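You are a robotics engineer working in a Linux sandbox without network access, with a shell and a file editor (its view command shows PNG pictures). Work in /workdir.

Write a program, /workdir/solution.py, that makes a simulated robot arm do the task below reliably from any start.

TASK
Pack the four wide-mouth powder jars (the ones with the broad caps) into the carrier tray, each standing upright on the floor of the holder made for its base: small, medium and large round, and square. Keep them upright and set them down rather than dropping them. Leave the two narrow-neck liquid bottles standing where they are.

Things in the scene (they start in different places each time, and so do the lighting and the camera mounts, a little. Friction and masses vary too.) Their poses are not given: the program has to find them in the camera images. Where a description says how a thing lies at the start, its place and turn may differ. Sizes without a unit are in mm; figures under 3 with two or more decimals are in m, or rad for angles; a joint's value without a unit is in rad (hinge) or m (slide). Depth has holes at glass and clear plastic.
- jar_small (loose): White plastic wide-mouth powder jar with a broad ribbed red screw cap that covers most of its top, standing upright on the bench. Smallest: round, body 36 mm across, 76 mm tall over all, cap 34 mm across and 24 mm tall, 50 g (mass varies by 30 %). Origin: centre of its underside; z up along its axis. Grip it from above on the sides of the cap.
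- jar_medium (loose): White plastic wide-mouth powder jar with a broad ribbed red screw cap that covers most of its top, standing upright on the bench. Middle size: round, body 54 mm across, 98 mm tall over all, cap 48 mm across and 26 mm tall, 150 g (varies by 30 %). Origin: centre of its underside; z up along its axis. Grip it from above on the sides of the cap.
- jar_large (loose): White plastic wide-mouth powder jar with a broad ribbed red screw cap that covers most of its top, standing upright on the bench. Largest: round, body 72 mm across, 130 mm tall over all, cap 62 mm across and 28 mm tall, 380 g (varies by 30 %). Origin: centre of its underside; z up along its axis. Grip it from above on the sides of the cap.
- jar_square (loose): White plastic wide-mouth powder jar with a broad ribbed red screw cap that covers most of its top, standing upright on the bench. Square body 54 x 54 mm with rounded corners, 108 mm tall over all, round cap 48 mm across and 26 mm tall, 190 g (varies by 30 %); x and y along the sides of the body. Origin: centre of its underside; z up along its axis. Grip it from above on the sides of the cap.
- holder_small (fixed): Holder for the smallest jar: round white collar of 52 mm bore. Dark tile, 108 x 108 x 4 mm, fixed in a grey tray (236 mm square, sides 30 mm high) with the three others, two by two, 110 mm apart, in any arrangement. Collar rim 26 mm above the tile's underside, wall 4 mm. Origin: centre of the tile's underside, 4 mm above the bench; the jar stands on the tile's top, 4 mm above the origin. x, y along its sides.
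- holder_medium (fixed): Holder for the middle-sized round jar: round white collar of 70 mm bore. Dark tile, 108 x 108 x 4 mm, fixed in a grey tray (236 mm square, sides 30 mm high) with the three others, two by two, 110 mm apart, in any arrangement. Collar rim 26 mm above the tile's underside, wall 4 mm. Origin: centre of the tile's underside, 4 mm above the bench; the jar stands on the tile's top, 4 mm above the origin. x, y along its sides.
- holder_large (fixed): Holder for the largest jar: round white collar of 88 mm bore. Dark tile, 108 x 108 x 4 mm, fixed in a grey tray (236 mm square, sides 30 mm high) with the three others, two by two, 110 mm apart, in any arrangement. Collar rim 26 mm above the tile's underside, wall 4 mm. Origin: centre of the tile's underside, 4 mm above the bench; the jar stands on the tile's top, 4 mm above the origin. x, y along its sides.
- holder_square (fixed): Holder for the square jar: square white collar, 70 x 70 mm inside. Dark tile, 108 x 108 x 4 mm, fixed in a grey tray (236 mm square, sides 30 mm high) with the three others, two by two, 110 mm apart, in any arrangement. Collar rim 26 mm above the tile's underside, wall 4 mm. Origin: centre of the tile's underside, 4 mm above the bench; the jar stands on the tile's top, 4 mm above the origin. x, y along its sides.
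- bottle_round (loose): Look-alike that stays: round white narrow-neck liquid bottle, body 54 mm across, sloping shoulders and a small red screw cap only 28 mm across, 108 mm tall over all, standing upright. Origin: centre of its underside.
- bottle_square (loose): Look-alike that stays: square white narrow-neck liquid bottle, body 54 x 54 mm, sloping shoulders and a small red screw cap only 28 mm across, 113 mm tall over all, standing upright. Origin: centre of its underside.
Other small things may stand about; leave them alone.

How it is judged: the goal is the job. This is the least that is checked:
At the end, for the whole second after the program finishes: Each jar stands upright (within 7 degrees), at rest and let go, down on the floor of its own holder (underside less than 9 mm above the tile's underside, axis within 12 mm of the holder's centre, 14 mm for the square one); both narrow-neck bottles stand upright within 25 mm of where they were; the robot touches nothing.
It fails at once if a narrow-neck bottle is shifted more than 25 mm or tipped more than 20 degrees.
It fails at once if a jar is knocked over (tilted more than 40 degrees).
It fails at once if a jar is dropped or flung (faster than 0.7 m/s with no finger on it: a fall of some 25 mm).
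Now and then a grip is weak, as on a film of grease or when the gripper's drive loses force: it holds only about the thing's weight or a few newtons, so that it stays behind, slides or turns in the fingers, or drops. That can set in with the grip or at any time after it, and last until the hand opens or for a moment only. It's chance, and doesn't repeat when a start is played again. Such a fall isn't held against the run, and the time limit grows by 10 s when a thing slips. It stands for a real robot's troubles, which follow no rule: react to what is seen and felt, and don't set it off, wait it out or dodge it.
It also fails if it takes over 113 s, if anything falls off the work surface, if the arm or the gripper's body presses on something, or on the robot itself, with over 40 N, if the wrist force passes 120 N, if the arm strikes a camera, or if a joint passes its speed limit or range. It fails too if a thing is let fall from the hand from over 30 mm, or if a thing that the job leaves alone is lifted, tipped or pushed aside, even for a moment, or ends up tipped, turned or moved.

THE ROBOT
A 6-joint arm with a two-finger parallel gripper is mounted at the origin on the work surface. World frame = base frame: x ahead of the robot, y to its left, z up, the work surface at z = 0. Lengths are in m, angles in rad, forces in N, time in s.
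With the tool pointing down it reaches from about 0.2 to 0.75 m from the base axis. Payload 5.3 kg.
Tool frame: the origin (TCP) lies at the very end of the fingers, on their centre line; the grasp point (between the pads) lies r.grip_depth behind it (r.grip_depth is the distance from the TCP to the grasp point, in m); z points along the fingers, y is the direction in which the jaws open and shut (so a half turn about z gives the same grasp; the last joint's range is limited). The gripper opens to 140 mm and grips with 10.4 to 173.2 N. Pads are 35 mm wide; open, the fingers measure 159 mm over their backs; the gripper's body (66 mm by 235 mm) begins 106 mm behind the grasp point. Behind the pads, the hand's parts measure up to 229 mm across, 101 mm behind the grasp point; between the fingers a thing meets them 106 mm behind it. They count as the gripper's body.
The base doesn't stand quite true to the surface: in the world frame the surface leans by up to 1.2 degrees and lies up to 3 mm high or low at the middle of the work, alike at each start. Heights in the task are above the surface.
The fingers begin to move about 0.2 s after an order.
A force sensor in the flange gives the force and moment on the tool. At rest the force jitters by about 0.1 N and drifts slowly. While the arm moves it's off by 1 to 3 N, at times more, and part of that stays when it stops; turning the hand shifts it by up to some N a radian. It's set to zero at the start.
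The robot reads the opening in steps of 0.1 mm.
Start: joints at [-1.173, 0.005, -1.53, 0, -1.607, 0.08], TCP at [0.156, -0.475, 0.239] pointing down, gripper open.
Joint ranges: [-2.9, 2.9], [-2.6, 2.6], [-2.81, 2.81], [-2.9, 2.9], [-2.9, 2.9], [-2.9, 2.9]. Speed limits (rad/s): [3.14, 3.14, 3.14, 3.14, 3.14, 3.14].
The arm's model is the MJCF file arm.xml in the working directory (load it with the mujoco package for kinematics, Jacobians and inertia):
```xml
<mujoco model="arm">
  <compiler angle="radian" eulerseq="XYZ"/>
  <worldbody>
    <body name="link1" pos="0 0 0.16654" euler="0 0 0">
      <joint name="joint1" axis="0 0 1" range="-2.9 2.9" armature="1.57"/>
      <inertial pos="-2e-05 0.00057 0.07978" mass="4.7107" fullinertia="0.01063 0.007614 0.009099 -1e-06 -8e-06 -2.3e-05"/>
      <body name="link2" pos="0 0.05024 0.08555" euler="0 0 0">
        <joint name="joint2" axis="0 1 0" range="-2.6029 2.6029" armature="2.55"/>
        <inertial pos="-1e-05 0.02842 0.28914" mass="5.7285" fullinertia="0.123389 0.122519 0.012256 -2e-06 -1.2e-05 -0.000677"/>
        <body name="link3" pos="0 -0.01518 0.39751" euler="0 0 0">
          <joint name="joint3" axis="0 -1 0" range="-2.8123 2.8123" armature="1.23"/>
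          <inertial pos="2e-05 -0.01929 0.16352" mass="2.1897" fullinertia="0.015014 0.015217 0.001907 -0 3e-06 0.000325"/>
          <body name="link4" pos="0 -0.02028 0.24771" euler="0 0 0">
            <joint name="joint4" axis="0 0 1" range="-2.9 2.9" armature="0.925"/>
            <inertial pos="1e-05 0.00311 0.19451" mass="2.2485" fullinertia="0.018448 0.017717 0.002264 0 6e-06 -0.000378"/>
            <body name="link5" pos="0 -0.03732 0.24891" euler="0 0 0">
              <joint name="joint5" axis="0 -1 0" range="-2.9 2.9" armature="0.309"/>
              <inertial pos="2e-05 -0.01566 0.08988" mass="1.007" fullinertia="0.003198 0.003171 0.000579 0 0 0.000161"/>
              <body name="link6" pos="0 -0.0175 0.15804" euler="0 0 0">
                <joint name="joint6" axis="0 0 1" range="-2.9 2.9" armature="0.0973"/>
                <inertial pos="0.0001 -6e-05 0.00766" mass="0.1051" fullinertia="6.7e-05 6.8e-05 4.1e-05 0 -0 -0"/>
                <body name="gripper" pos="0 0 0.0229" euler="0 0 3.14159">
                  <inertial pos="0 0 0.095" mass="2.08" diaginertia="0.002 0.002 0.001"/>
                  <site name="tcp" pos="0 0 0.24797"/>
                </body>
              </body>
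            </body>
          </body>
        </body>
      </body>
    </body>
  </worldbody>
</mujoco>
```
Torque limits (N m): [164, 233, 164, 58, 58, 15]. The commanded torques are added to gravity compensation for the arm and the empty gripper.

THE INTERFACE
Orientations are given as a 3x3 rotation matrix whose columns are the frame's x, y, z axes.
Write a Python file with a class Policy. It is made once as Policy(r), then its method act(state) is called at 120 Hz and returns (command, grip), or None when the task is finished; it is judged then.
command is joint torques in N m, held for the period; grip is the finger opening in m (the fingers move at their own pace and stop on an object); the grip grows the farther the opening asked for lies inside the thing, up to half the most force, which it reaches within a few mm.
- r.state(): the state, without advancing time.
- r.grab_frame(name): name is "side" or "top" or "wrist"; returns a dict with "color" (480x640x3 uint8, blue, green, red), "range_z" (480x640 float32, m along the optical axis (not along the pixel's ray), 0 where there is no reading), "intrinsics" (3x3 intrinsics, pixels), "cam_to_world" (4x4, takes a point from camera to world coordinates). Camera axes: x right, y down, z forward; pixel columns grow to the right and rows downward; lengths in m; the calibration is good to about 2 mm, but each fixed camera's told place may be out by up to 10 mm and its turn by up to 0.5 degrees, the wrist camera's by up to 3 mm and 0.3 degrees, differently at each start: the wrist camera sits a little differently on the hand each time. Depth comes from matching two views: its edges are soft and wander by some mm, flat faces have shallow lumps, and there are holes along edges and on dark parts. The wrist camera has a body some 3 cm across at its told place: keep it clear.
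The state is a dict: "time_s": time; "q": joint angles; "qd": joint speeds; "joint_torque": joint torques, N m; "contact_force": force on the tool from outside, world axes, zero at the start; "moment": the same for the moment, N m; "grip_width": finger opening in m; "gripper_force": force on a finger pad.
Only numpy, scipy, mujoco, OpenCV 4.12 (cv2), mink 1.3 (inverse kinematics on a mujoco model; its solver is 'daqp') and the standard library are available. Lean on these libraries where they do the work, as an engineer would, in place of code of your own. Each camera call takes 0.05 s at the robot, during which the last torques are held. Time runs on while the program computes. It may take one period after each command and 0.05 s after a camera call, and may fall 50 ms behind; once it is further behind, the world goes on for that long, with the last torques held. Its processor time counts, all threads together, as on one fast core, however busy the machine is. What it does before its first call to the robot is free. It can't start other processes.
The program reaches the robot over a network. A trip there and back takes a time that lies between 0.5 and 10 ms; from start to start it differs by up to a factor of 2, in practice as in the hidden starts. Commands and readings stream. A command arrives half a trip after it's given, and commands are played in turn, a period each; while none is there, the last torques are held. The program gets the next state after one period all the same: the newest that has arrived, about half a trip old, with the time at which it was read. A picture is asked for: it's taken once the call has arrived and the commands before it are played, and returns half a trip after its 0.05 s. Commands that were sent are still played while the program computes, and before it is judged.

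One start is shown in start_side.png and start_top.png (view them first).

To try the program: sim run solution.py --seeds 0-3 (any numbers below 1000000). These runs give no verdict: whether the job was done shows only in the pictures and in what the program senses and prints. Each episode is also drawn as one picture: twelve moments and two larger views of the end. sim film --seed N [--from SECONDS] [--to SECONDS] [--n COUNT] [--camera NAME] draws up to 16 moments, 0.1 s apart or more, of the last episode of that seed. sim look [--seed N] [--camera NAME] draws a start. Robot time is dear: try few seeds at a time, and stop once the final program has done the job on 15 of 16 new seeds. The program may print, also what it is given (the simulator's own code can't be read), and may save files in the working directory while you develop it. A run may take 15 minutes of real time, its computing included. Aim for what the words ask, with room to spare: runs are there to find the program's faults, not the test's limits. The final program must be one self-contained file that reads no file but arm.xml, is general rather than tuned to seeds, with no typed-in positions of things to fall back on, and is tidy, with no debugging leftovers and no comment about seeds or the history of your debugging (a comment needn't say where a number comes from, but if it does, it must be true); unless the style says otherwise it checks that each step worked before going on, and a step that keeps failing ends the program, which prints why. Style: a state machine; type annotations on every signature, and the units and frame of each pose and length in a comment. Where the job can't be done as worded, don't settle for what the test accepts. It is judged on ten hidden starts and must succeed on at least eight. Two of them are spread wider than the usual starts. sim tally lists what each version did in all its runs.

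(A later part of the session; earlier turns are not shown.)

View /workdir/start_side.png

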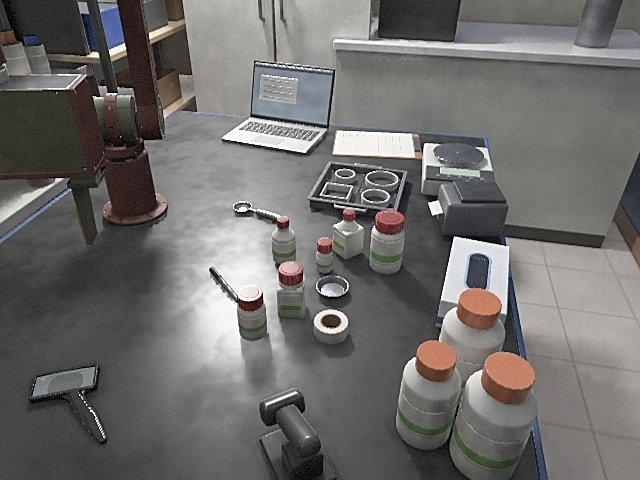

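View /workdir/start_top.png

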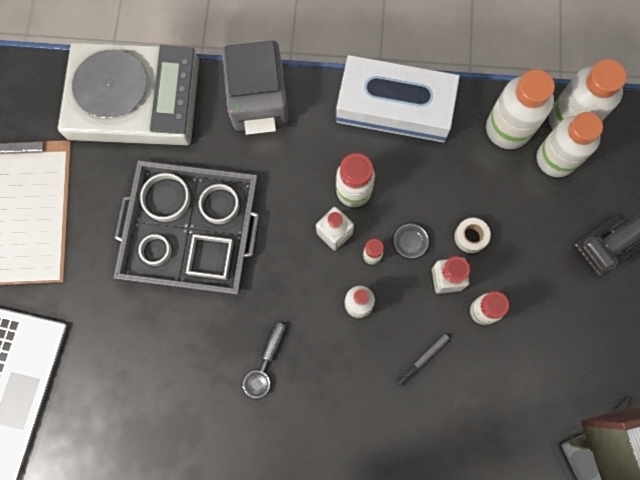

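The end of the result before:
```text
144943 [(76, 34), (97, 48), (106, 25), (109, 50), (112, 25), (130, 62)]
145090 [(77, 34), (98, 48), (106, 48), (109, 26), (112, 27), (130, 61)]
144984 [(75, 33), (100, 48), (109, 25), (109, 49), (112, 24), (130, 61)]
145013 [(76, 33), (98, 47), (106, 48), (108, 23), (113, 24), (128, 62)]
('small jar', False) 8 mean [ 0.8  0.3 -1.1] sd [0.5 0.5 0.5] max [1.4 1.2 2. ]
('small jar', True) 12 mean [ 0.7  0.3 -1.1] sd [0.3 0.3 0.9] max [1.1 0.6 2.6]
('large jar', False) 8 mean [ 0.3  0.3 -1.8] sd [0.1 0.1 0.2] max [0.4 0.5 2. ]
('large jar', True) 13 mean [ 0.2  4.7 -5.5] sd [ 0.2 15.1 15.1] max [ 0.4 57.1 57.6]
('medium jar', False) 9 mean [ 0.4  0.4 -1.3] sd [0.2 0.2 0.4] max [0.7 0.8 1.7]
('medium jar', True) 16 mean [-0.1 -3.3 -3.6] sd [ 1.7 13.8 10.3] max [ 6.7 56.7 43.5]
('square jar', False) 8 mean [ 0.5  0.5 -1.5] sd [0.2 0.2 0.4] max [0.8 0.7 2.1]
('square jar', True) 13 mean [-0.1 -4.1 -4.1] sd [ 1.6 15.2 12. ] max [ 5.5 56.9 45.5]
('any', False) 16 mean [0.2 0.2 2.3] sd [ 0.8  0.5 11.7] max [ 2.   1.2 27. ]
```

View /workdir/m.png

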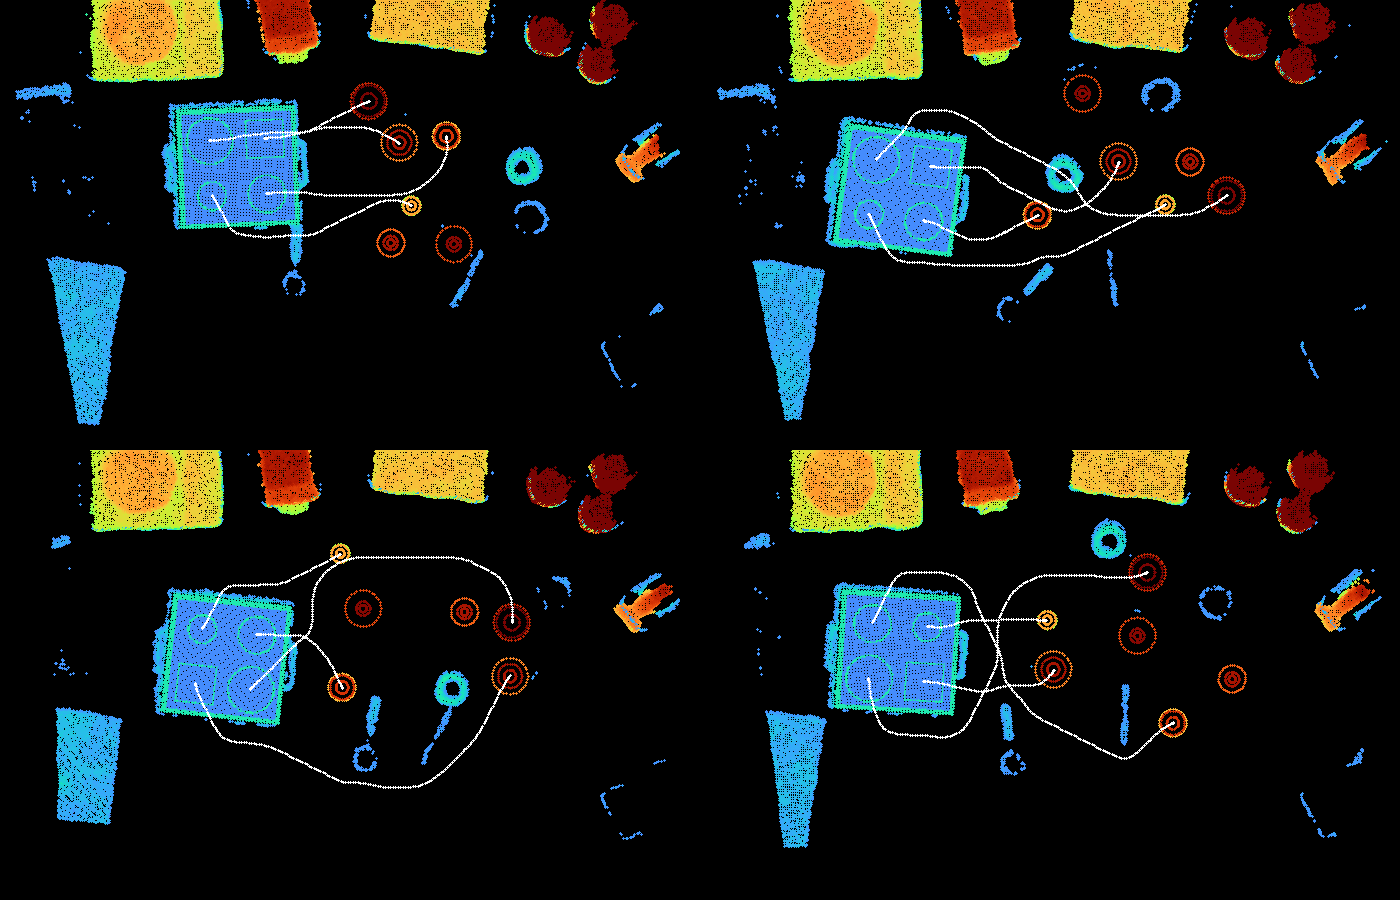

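```bash
cd /workdir; PYTHONPATH=dev python - <<'E'
from ed import Ed
e=Ed()
e.rep('''    axis = cap.normal if cap.normal[2] < np.cos(np.radians(4)) else np.array([0.0, 0.0, 1.0])
''','''    leaning = cap.normal[2] < np.cos(np.radians(2.5))  # any less is within the depth's noise
    axis = cap.normal if leaning else np.array([0.0, 0.0, 1.0])
''')
e.between("def find_containers","def square_turn",'''def find_containers(view: View) -> dict[Kind, Array]:
    """Name the containers by the height and size of their caps and return their poses."""
    caps = standing_caps(view)
    mismatch = np.array([[cap.mismatch(kind) for cap in caps] for kind in KINDS])
    return {KINDS[row]: standing_pose(caps[column])
            for row, column in zip(*linear_sum_assignment(mismatch ** 2)) if mismatch[row, column] < 0.012}


''')
e.rep('''        if not self.poses:
            return self.retry("fewer than six red caps are in view", State.SURVEY)
''','''        for kind in JARS:
            if kind not in self.poses:
                return self.retry(f"the {kind.name} is not in view", State.SURVEY)
''')
e.rep("set(KINDS) - {self.jar}","self.poses.keys() - {self.jar}")
# hold level
e.rep('''Step = Generator''','''class Hold(IntEnum):
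    """What the fingers feel."""
    NONE = 0
    WEAK = 1
    FIRM = 2


Step = Generator''')
e.rep("from enum import Enum, auto","from enum import Enum, IntEnum, auto")
e.rep('''        self.goal = np.eye(4) ''','''        self.expected_hold = Hold.NONE           # a move stops if the hold falls below this
        self.goal = np.eye(4) ''')
e.between("    def holding(self)","    def find(self",'''    def hold(self) -> Hold:
        force, width = self.sensed["gripper_force"], self.sensed["grip_width"]
        if self.grip > self.jar.cap or force < 0.05 or width < self.jar.cap - 0.6 * SQUEEZE:
            return Hold.NONE
        return Hold.FIRM if force > FIRM_GRIP else Hold.WEAK

    def firm(self) -> bool:
        return self.hold() is Hold.FIRM

''')
e.rep('''        self.goal = self.tray.seat(self.jar)
''','''        self.goal, self.expected_hold = self.tray.seat(self.jar), Hold.FIRM
''')
e.rep('''        yield from self.measure_held()
        if not self.holding():
            return self.retry(f"the {self.jar.name} fell", State.SEARCH)
        goal,''','''        yield from self.measure_held()
        self.expected_hold = self.hold()
        if self.expected_hold is Hold.NONE:
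            return self.retry(f"the {self.jar.name} fell", State.SEARCH)
        goal,''')
e.rep('''        if not self.holding():
            return self.retry(f"the {self.jar.name} fell", State.SEARCH)
        gap''','''        if self.hold() is Hold.NONE:
            return self.retry(f"the {self.jar.name} fell", State.SEARCH)
        gap''')
e.between("        if self.bumped:\n            yield from self.move(self.raised","    def release",'''        if not self.bumped:
            return self.retry(f"the {self.jar.name} slid on lowering", State.LOWER)
        self.clutter = self.clutter if self.bound_for_holder() else np.vstack(
            [self.clutter, self.poses[self.jar][:3, 3]])
        self.goal = self.parking()
        return self.retry(f"the {self.jar.name} landed {gap:.3f} m too high", State.LIFT)

'''.replace('''        self.clutter = self.clutter if self.bound_for_holder() else np.vstack(
            [self.clutter, self.poses[self.jar][:3, 3]])
''','''        # Something is in the way: note it, stand the jar on the bench and start afresh with it.
        self.clutter = np.vstack([self.clutter, self.poses[self.jar][:3, 3]])
'''))
e.between('''        if not self.holding():
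            return State.SEARCH''',"    def search",'''        self.expected_hold = self.hold()
        if self.expected_hold is Hold.NONE:
            return State.SEARCH
        if self.expected_hold is Hold.WEAK or slid > MAX_SLIDE:
            spot = self.parking()
            if self.distance_to(spot) < self.distance_to(self.goal):
                self.goal = spot
            self.as_gripped = self.held
        there = self.distance_to(self.goal) < 0.004 and tilt(self.poses[self.jar]) < UPRIGHT
        return State.LOWER if there else State.LIFT

''')
e.rep("(yield from self.measure_held()) > 0.003","(yield from self.measure_held()) > MAX_SLIDE")
e.rep("FIRM_GRIP = 45","MAX_SLIDE = 0.003      # m that a cap may move in the fingers before the grip is distrusted\nFIRM_GRIP = 45")
e.between("    def distance_to_goal","    def raised",'''    def distance_to(self, place: Array) -> float:
        """Level distance (m) from the held jar's underside to a pose."""
        return float(np.linalg.norm((self.tool() @ self.held - place)[:2, 3]))

    def parking(self) -> Array:
        """Pose of the held jar standing on the nearest bare spot of the bench."""
        spot = Router(self.obstacles(self.jar)).bare_spot(self.jar, (self.tool() @ self.held)[:2, 3])
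        return make_pose([*spot, 0.0], np.eye(3))

''')
e.rep("self.distance_to_goal() > 0.0015","self.distance_to(goal) > 0.0015")
e.rep("if pose is not None and self.holding():","if pose is not None and self.hold() is not Hold.NONE:")
e.rep("(1.2 if self.holding() else 1.8)","(1.2 if self.expected_hold else 1.8)")
e.rep("        grip_at_start = self.holding() + self.firm()\n","")
e.rep("self.holding() + self.firm() < grip_at_start","self.hold() < self.expected_hold")
e.rep('''        self.grip = max(self.opening(), min(''','''        self.expected_hold = Hold.NONE
        self.grip = max(self.opening(), min(''')
e.rep('''                options.append((pose @ make_pose([0, 0, neck], turn(yaw) @ DOWN), 0.0))
''','''                tool = pose @ make_pose([0, 0, neck], turn(yaw) @ DOWN)
                if abs(tool[2, 1]) < 0.15:  # the hand comes straight down, so the jaws must be level
                    options.append((tool, 0.0))
''')
e.save()
for n in ('dev/mc.py','dev/inj.txt'):
    t=open(n).read().replace('p.distance_to_goal()','p.distance_to(p.goal)').replace('s.distance_to_goal()','s.distance_to(s.goal)');open(n,'w').write(t)
E
grep -n "holding()" solution.py
cat > dev/sv.txt <<'E'
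Rec2=Policy
class Policy(Base):
    def calibrate(s):
        yield
        v=s.top_view;hsv=cv2.cvtColor(s.robot.grab_frame('top')['color'],cv2.COLOR_BGR2HSV)
        P=np.array([p[:2,3] for p in s.poses.values()]);d=np.linalg.norm(P[:,None]-P,axis=2)+np.eye(len(P))
        m=np.any(red_blobs(v,.15),axis=0);h=(hsv[m][:,0].astype(int)+90)%180-90
        print([(round(1e3*c.centre[2]),round(1e3*c.diameter)) for c in sorted(standing_caps(v),key=lambda c:c.centre[2])],len(P),'tray',s.tray.centre.round(2),round(s.tray.yaw,2),s.tray.slots,'gap',d.min().round(3),'r',np.hypot(*P.T).max().round(2),'hue',np.percentile(h,[5,95]),'sat',np.percentile(hsv[m][:,1],50))
        return State.DONE
E
python dev/mk.py dev/sv.txt; sim run dev/rec.py --seeds 100-119 | grep -E "tray|gave|Error|SURVEY"
```

```text
    [(78, 35), (98, 49), (107, 48), (107, 24), (114, 24), (129, 63)] 6 tray [0.52 0.26] -0.21 (1, 0, 2, 3) gap 0.094 r 0.76 hue [1. 2.] sat 121.0
    [(77, 35), (100, 47), (108, 48), (108, 24), (114, 23), (131, 62)] 6 tray [0.6  0.21] 0.05 (1, 2, 3, 0) gap 0.12 r 0.71 hue [1. 2.] sat 119.0
    [(73, 33), (99, 46), (105, 23), (107, 47), (113, 24), (129, 51)] 6 tray [0.53 0.21] -0.1 (0, 1, 2, 3) gap 0.104 r 0.7 hue [1. 2.] sat 99.0
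    [(76, 35), (96, 50), (106, 27), (108, 48), (112, 27), (130, 62)] 6 tray [0.48 0.25] 0.16 (0, 3, 1, 2) gap 0.094 r 0.74 hue [1. 3.] sat 125.0
    [(77, 34), (98, 48), (108, 47), (108, 22), (112, 23), (131, 61)] 6 tray [0.5 0.2] -0.16 (2, 0, 3, 1) gap 0.09 r 0.7 hue [0. 1.] sat 112.0
    [(76, 36), (99, 49), (107, 25), (108, 48), (112, 24), (131, 63)] 6 tray [0.51 0.31] 0.0 (2, 0, 3, 1) gap 0.078 r 0.69 hue [1. 3.] sat 119.0
    [(76, 35), (98, 49), (107, 47), (107, 23), (116, 24), (132, 62)] 6 tray [0.58 0.26] 0.0 (0, 3, 2, 1) gap 0.086 r 0.71 hue [0. 2.] sat 123.0
    [(77, 35), (98, 48), (106, 25), (108, 47), (115, 24), (131, 61)] 6 tray [0.51 0.24] 0.1 (1, 2, 0, 3) gap 0.091 r 0.72 hue [1. 2.] sat 117.0
    [(74, 35), (97, 47), (107, 24), (109, 47), (112, 24), (131, 60)] 6 tray [0.49 0.25] -0.05 (3, 0, 1, 2) gap 0.094 r 0.68 hue [0. 1.] sat 107.0
    [(77, 33), (99, 47), (105, 23), (107, 48), (115, 23), (131, 61)] 6 tray [0.58 0.25] -0.1 (1, 0, 3, 2) gap 0.1 r 0.64 hue [0. 1.] sat 114.0
    0.1 s: SURVEY: the medium jar is not in view
    0.7 s: SURVEY: the medium jar is not in view
    1.2 s: SURVEY: the medium jar is not in view
    1.7 s: SURVEY: the medium jar is not in view
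    2.1 s: gave up in SURVEY: the medium jar is not in view (5 failures)
    [(74, 34), (98, 49), (108, 24), (109, 46), (112, 23), (129, 62)] 6 tray [0.51 0.16] 0.05 (3, 2, 0, 1) gap 0.106 r 0.68 hue [1. 2.] sat 118.0
    [(74, 35), (99, 50), (107, 27), (108, 49), (113, 26), (129, 64)] 6 tray [0.54 0.24] -0.21 (3, 0, 1, 2) gap 0.121 r 0.72 hue [1. 3.] sat 125.0
    [(75, 34), (99, 50), (107, 24), (108, 48), (112, 23), (130, 62)] 6 tray [0.59 0.21] 0.05 (0, 3, 2, 1) gap 0.098 r 0.71 hue [0. 1.] sat 119.0
    [(74, 35), (98, 48), (108, 47), (109, 25), (114, 24), (130, 62)] 6 tray [0.61 0.1 ] 0.1 (0, 2, 3, 1) gap 0.117 r 0.71 hue [1. 3.] sat 126.0
    [(77, 34), (99, 47), (106, 24), (107, 49), (111, 24), (130, 62)] 6 tray [0.47 0.28] 0.16 (2, 0, 1, 3) gap 0.113 r 0.71 hue [1. 3.] sat 119.0
    [(75, 34), (98, 49), (107, 24), (108, 49), (112, 24), (130, 63)] 6 tray [0.56 0.31] 0.21 (1, 2, 3, 0) gap 0.091 r 0.71 hue [0. 2.] sat 117.0
    [(76, 34), (99, 47), (108, 23), (109, 48), (113, 23), (131, 61)] 6 tray [0.56 0.29] -0.05 (0, 1, 3, 2) gap 0.083 r 0.63 hue [1. 2.] sat 116.0
    [(76, 36), (99, 51), (108, 27), (108, 49), (112, 27), (130, 63)] 6 tray [0.57 0.18] -0.16 (0, 1, 2, 3) gap 0.097 r 0.68 hue [1. 4.] sat 129.0
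    [(74, 35), (99, 48), (107, 47), (107, 24), (115, 24), (131, 61)] 6 tray [0.47 0.2 ] -0.16 (2, 3, 1, 0) gap 0.082 r 0.69 hue [1. 2.] sat 120.0
```

```bash
cd /workdir; cat > dev/sv2.py <<'E'
import pickle,time
class Policy:
    def __init__(s,r): s.r=r
    def act(s,st):
        pickle.dump(s.r.grab_frame('top'),open(f'dev/top{int(time.time()*100)%1000000}.pk','wb'))
E
sim run dev/sv2.py --seeds 102 >/dev/null; sim run dev/sv2.py --seeds 110 > /dev/null; cat > dev/w.py <<'E'
import sys;sys.path.insert(0,'.')
import numpy as np,solution as S,pickle,glob,cv2
rows=[]
for n in sorted(glob.glob('dev/top*.pk')):
    f=pickle.load(open(n,'rb'));v=S.View(f,np.linalg.inv(S.fit_bench([f],.004)));c=f['color'];hsv=cv2.cvtColor(c,cv2.COLOR_BGR2HSV)
    o=c.copy();o[v.red]=(255,0,0)
    for b in S.red_blobs(v,.15): o[b]=(0,255,0);print(S.measure_cap(v,b,.023,True))
    rows.append(np.hstack([cv2.resize(x[110:380,260:560],None,fx=2,fy=2,interpolation=0) for x in (c,o,cv2.applyColorMap(hsv[...,1],cv2.COLORMAP_TURBO))]))
cv2.imwrite('m.png',np.vstack(rows))
E
python dev/w.py
```

View /workdir/m.png

```text
Cap(centre=array([ 0.68867221, -0.01325921,  0.10697453]), normal=array([0., 0., 1.]), diameter=np.float64(0.046994881110394286))
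Cap(centre=array([ 0.5959304 , -0.36480093,  0.13037265]), normal=array([0., 0., 1.]), diameter=np.float64(0.050692947631725147))
None
Cap(centre=array([ 0.57471801, -0.08863591,  0.10562998]), normal=array([0., 0., 1.]), diameter=np.float64(0.02228238584799051))
Cap(centre=array([ 0.47277626, -0.06809314,  0.11184997]), normal=array([0., 0., 1.]), diameter=np.float64(0.023620401625765813))
Cap(centre=array([ 0.45661306, -0.2204346 ,  0.0718163 ]), normal=array([0., 0., 1.]), diameter=np.float64(0.032974213223097314))
Cap(centre=array([ 0.31735085, -0.32655878,  0.09878186]), normal=array([0., 0., 1.]), diameter=np.float64(0.046215497890433624))
Cap(centre=array([ 0.55982143, -0.25925675,  0.13006393]), normal=array([0., 0., 1.]), diameter=np.float64(0.06072552310494098))
Cap(centre=array([ 0.55470742, -0.08040132,  0.07516268]), normal=array([0., 0., 1.]), diameter=np.float64(0.03420572156018969))
Cap(centre=array([ 0.45607129, -0.0958362 ,  0.10684002]), normal=array([0., 0., 1.]), diameter=np.float64(0.04769115643496984))
Cap(centre=array([ 0.44015167, -0.32950829,  0.1093167 ]), normal=array([0., 0., 1.]), diameter=np.float64(0.019885317563239233))
Cap(centre=array([ 0.37055839, -0.16647665,  0.11144241]), normal=array([0., 0., 1.]), diameter=np.float64(0.023857623563129596))
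```

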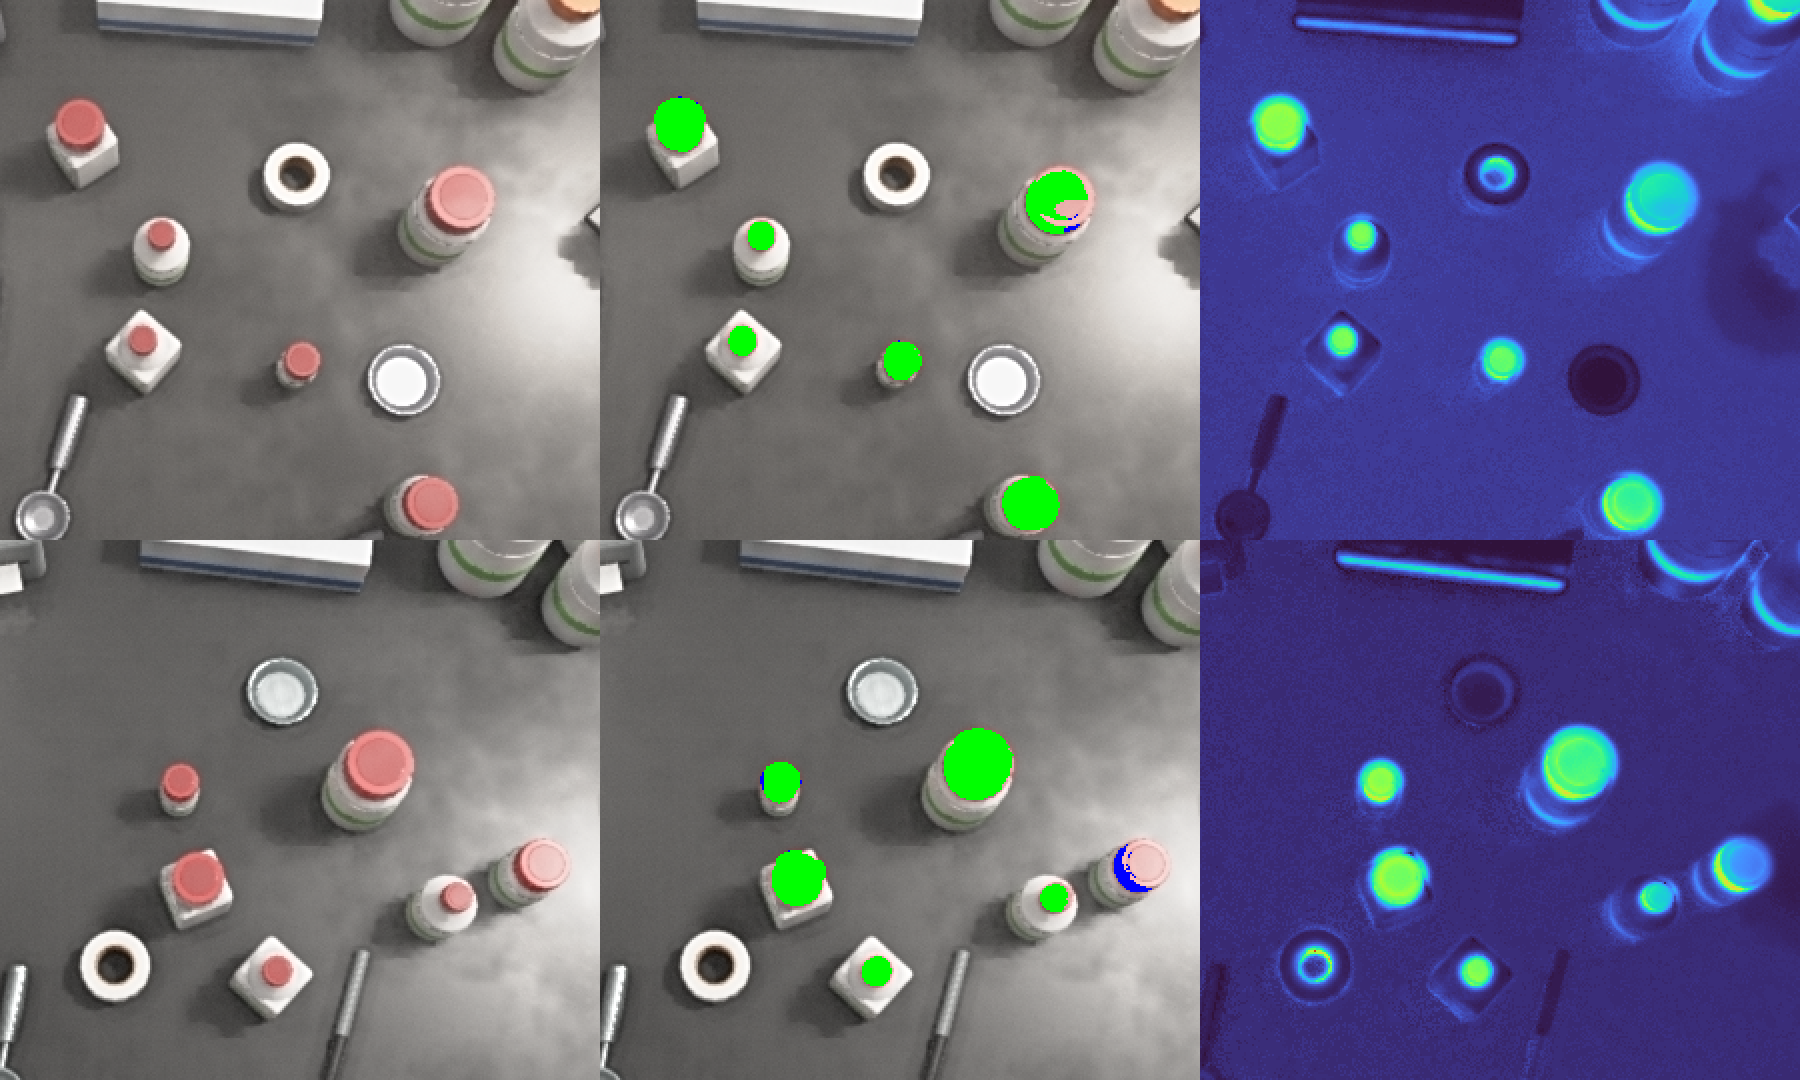

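```bash
cd /workdir; cp solution.py dev/old.py; PYTHONPATH=dev python - <<'E'
from ed import Ed
e=Ed()
e.between("        hue, saturation, value =","        self.grey",'''        blue, green, red = cv2.split(frame["color"].astype(np.float32))
        not_orange = np.abs(green - blue) < 0.3 * (red - green) + 6
        self.redness = (red - green) * not_orange
        _, saturation, value = cv2.split(cv2.cvtColor(frame["color"], cv2.COLOR_BGR2HSV))
        self.pale = (saturation < 45) & (value > 110)
''')
e.between("def red_blobs","def measure_cap",'''def red_blobs(view: View, ceiling: float) -> list[Array]:
    """Masks of the red patches below the ceiling height (m), split where the depth jumps.

    Glare can bleach a cap to pale pink, so each patch is outlined at half its own redness.
    """
    heights, kernel = view.points[..., 2], np.ones((3, 3), np.uint8)
    tinted = (view.redness > 12) & (~view.valid | (heights < ceiling))
    raised = tinted & view.smooth & (heights > 0.006)  # not a cap's reflection in the bench
    core = cv2.morphologyEx(raised.astype(np.uint8), cv2.MORPH_OPEN, kernel)
    _, labels, stats, _ = cv2.connectedComponentsWithStats(core)
    blobs = []
    for label in 1 + np.flatnonzero(stats[1:, cv2.CC_STAT_AREA] >= 30):
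        patch = labels == label
        upper = heights[patch] > np.percentile(heights[patch], 90) - 0.008
        level = np.median(view.redness[patch][upper])
        grown = (cv2.dilate(patch.astype(np.uint8), kernel, iterations=6) > 0) & (patch | (labels == 0))
        blob = grown & tinted & (view.redness > min(level / 2, 50))
        blob = cv2.morphologyEx(blob.astype(np.uint8), cv2.MORPH_OPEN, kernel) > 0
        if level > 18 and np.count_nonzero(blob & view.smooth) >= 30:
            blobs.append(blob)
    return blobs


''')
e.rep("view.points[view.smooth & ~view.red]","view.points[view.smooth]")
e.save()
E
sed -i 's/o\[v.red\]/o[v.redness>12]/; s/print(S.measure_cap(v,b,.023,True))/c_=S.measure_cap(v,b,.023,True);print(c_ and (c_.centre.round(3),round(c_.diameter,3)),np.percentile(v.redness[b],[10,50]))/' dev/w.py; python dev/w.py
cat > dev/reg.py <<'E'
import sys;sys.path.insert(0,'.')
import numpy as np,solution as S,old as O,pickle,glob,cv2,time
np.set_printoptions(precision=1,suppress=True,linewidth=170)
K={k.name:k for k in S.KINDS};KO={k.name:k for k in O.KINDS};D=[];ims=[];T=[]
for m in sorted(glob.glob('dev/r14[45]*.pkl.*')):
    for f in pickle.load(open(m,'rb')):
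        if f['state'] not in('LIFT','LOWER','LOCATE','INSPECT'):continue
        g=dict(f);g['cam_to_world']=S.make_pose(-(f['bench']@f['tool'])[:3,:3]@f['err'],np.eye(3))@f['cam_to_world'];r=[]
        for M,k in ((O,KO[f['jar']]),(S,K[f['jar']])):
            v=M.View(g,np.linalg.inv(f['bench']));t=time.process_time();bs=M.red_blobs(v,.3);T.append(time.process_time()-t)
            P=[M.measure_upright(v,b,k) for b in bs if np.linalg.norm(np.median(v.points[b&v.smooth],0)[:2]-f['tool'][:2,3])<.03];P=[p for p in P if p is not None]
            r.append(1e3*S.apply(np.linalg.inv(f['tool']),S.cap_top(k,P[0])) if P else np.full(3,np.nan))
        D.append(np.r_[r[0],r[1],f['state'] in('LIFT','LOWER')])
        if not np.linalg.norm(r[0]-r[1])<1.2:
            print(m,f['t'],f['state'],f['jar'],r);o=f['color'].copy()
            for b in bs: cv2.drawContours(o,cv2.findContours(b.astype('u1'),0,1)[0],-1,(0,255,0))
            ims.append(cv2.resize(o[180:420,160:400],None,fx=2,fy=2))
D=np.array(D);h=D[:,6]>0;print(len(D),'held mean',np.nanmean(D[h],0),'sd',np.nanstd(D[h],0),np.mean(T[::2]),np.mean(T[1::2]))
if ims: cv2.imwrite('m2.png',np.hstack(ims[:4]))
E
python dev/reg.py
```

View /workdir/m.png

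View /workdir/m2.png

```text
None [15. 23.]
(array([ 0.689, -0.014,  0.107]), np.float64(0.044)) [59.1 91. ]
(array([ 0.596, -0.369,  0.13 ]), np.float64(0.059)) [41.7 61. ]
(array([ 0.576, -0.089,  0.106]), np.float64(0.023)) [49. 75.]
(array([ 0.473, -0.069,  0.112]), np.float64(0.024)) [50. 75.]
(array([ 0.457, -0.22 ,  0.072]), np.float64(0.031)) [51. 79.]
(array([ 0.318, -0.327,  0.099]), np.float64(0.045)) [54.  78.5]
(array([ 0.56, -0.26,  0.13]), np.float64(0.06)) [58. 83.]
(array([ 0.555, -0.08 ,  0.075]), np.float64(0.032)) [56.8 91. ]
(array([ 0.473, -0.413,  0.098]), np.float64(0.048)) [28. 40.]
(array([ 0.456, -0.096,  0.107]), np.float64(0.047)) [60. 88.]
(array([ 0.441, -0.332,  0.109]), np.float64(0.024)) [39.1 61. ]
(array([ 0.371, -0.167,  0.111]), np.float64(0.024)) [54. 82.]
dev/r144984.pkl.0 12.1167 LIFT square jar [array([ -0.3,  -0.8, -21.8]), array([ -0.6,  -2.1, -21.8])]
dev/r144984.pkl.0 25.0167 LIFT small jar [array([  0.2,  -0.5, -19.6]), array([ -0.3,  -2.4, -19.7])]
dev/r144984.pkl.0 29.0333 LOWER small jar [array([ -0.2,  -1. , -19.6]), array([ -1.2,  -3. , -19.6])]
dev/r144984.pkl.0 39.2917 LOWER large jar [array([ -0.9,  -2. , -23.9]), array([ -0.1,  -0.4, -23.9])]
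dev/r144984.pkl.1 49.4917 LOWER medium jar [array([ -0.2,  -1.1, -21.8]), array([ -0.8,  -2.6, -21.8])]
dev/r145013.pkl.0 36.7333 LIFT square jar [array([  0.2,   0.2, -21.7]), array([ -0.1,  -1.1, -21.7])]
dev/r145013.pkl.0 41.0167 LOWER square jar [array([ -0.1,  -0.5, -21.6]), array([ -0.7,  -1.7, -21.6])]
dev/r145090.pkl.0 12.525 LIFT small jar [array([  0.3,  -0.8, -19.9]), array([ -0.5,  -2.2, -19.9])]
dev/r145090.pkl.0 18.2417 LOWER small jar [array([  0.2,  -0.7, -19.8]), array([ -0.6,  -2.2, -19.8])]
dev/r145090.pkl.1 44.925 LOWER medium jar [array([  0.4,   0.2, -21.9]), array([ -0.1,  -1.1, -21.9])]
dev/r145090.pkl.1 46.7083 LOWER medium jar [array([  0.4,  -0.3, -21.9]), array([ -1.1,  -1.8, -21.9])]
dev/r145090.pkl.1 52.2833 LIFT square jar [array([ -0.2,  -1. , -21.8]), array([ -1.1,  -2. , -21.8])]
dev/r145090.pkl.1 56.9 LOWER square jar [array([  0.1,  -0.2, -21.7]), array([ -0.4,  -1.3, -21.7])]
84 held mean [  0.   -0.3 -21.9  -0.2  -0.9 -21.9   1. ] sd [0.5 0.8 1.5 0.7 1.  1.5 0. ] 0.010221930369047647 0.01878731730952384
```

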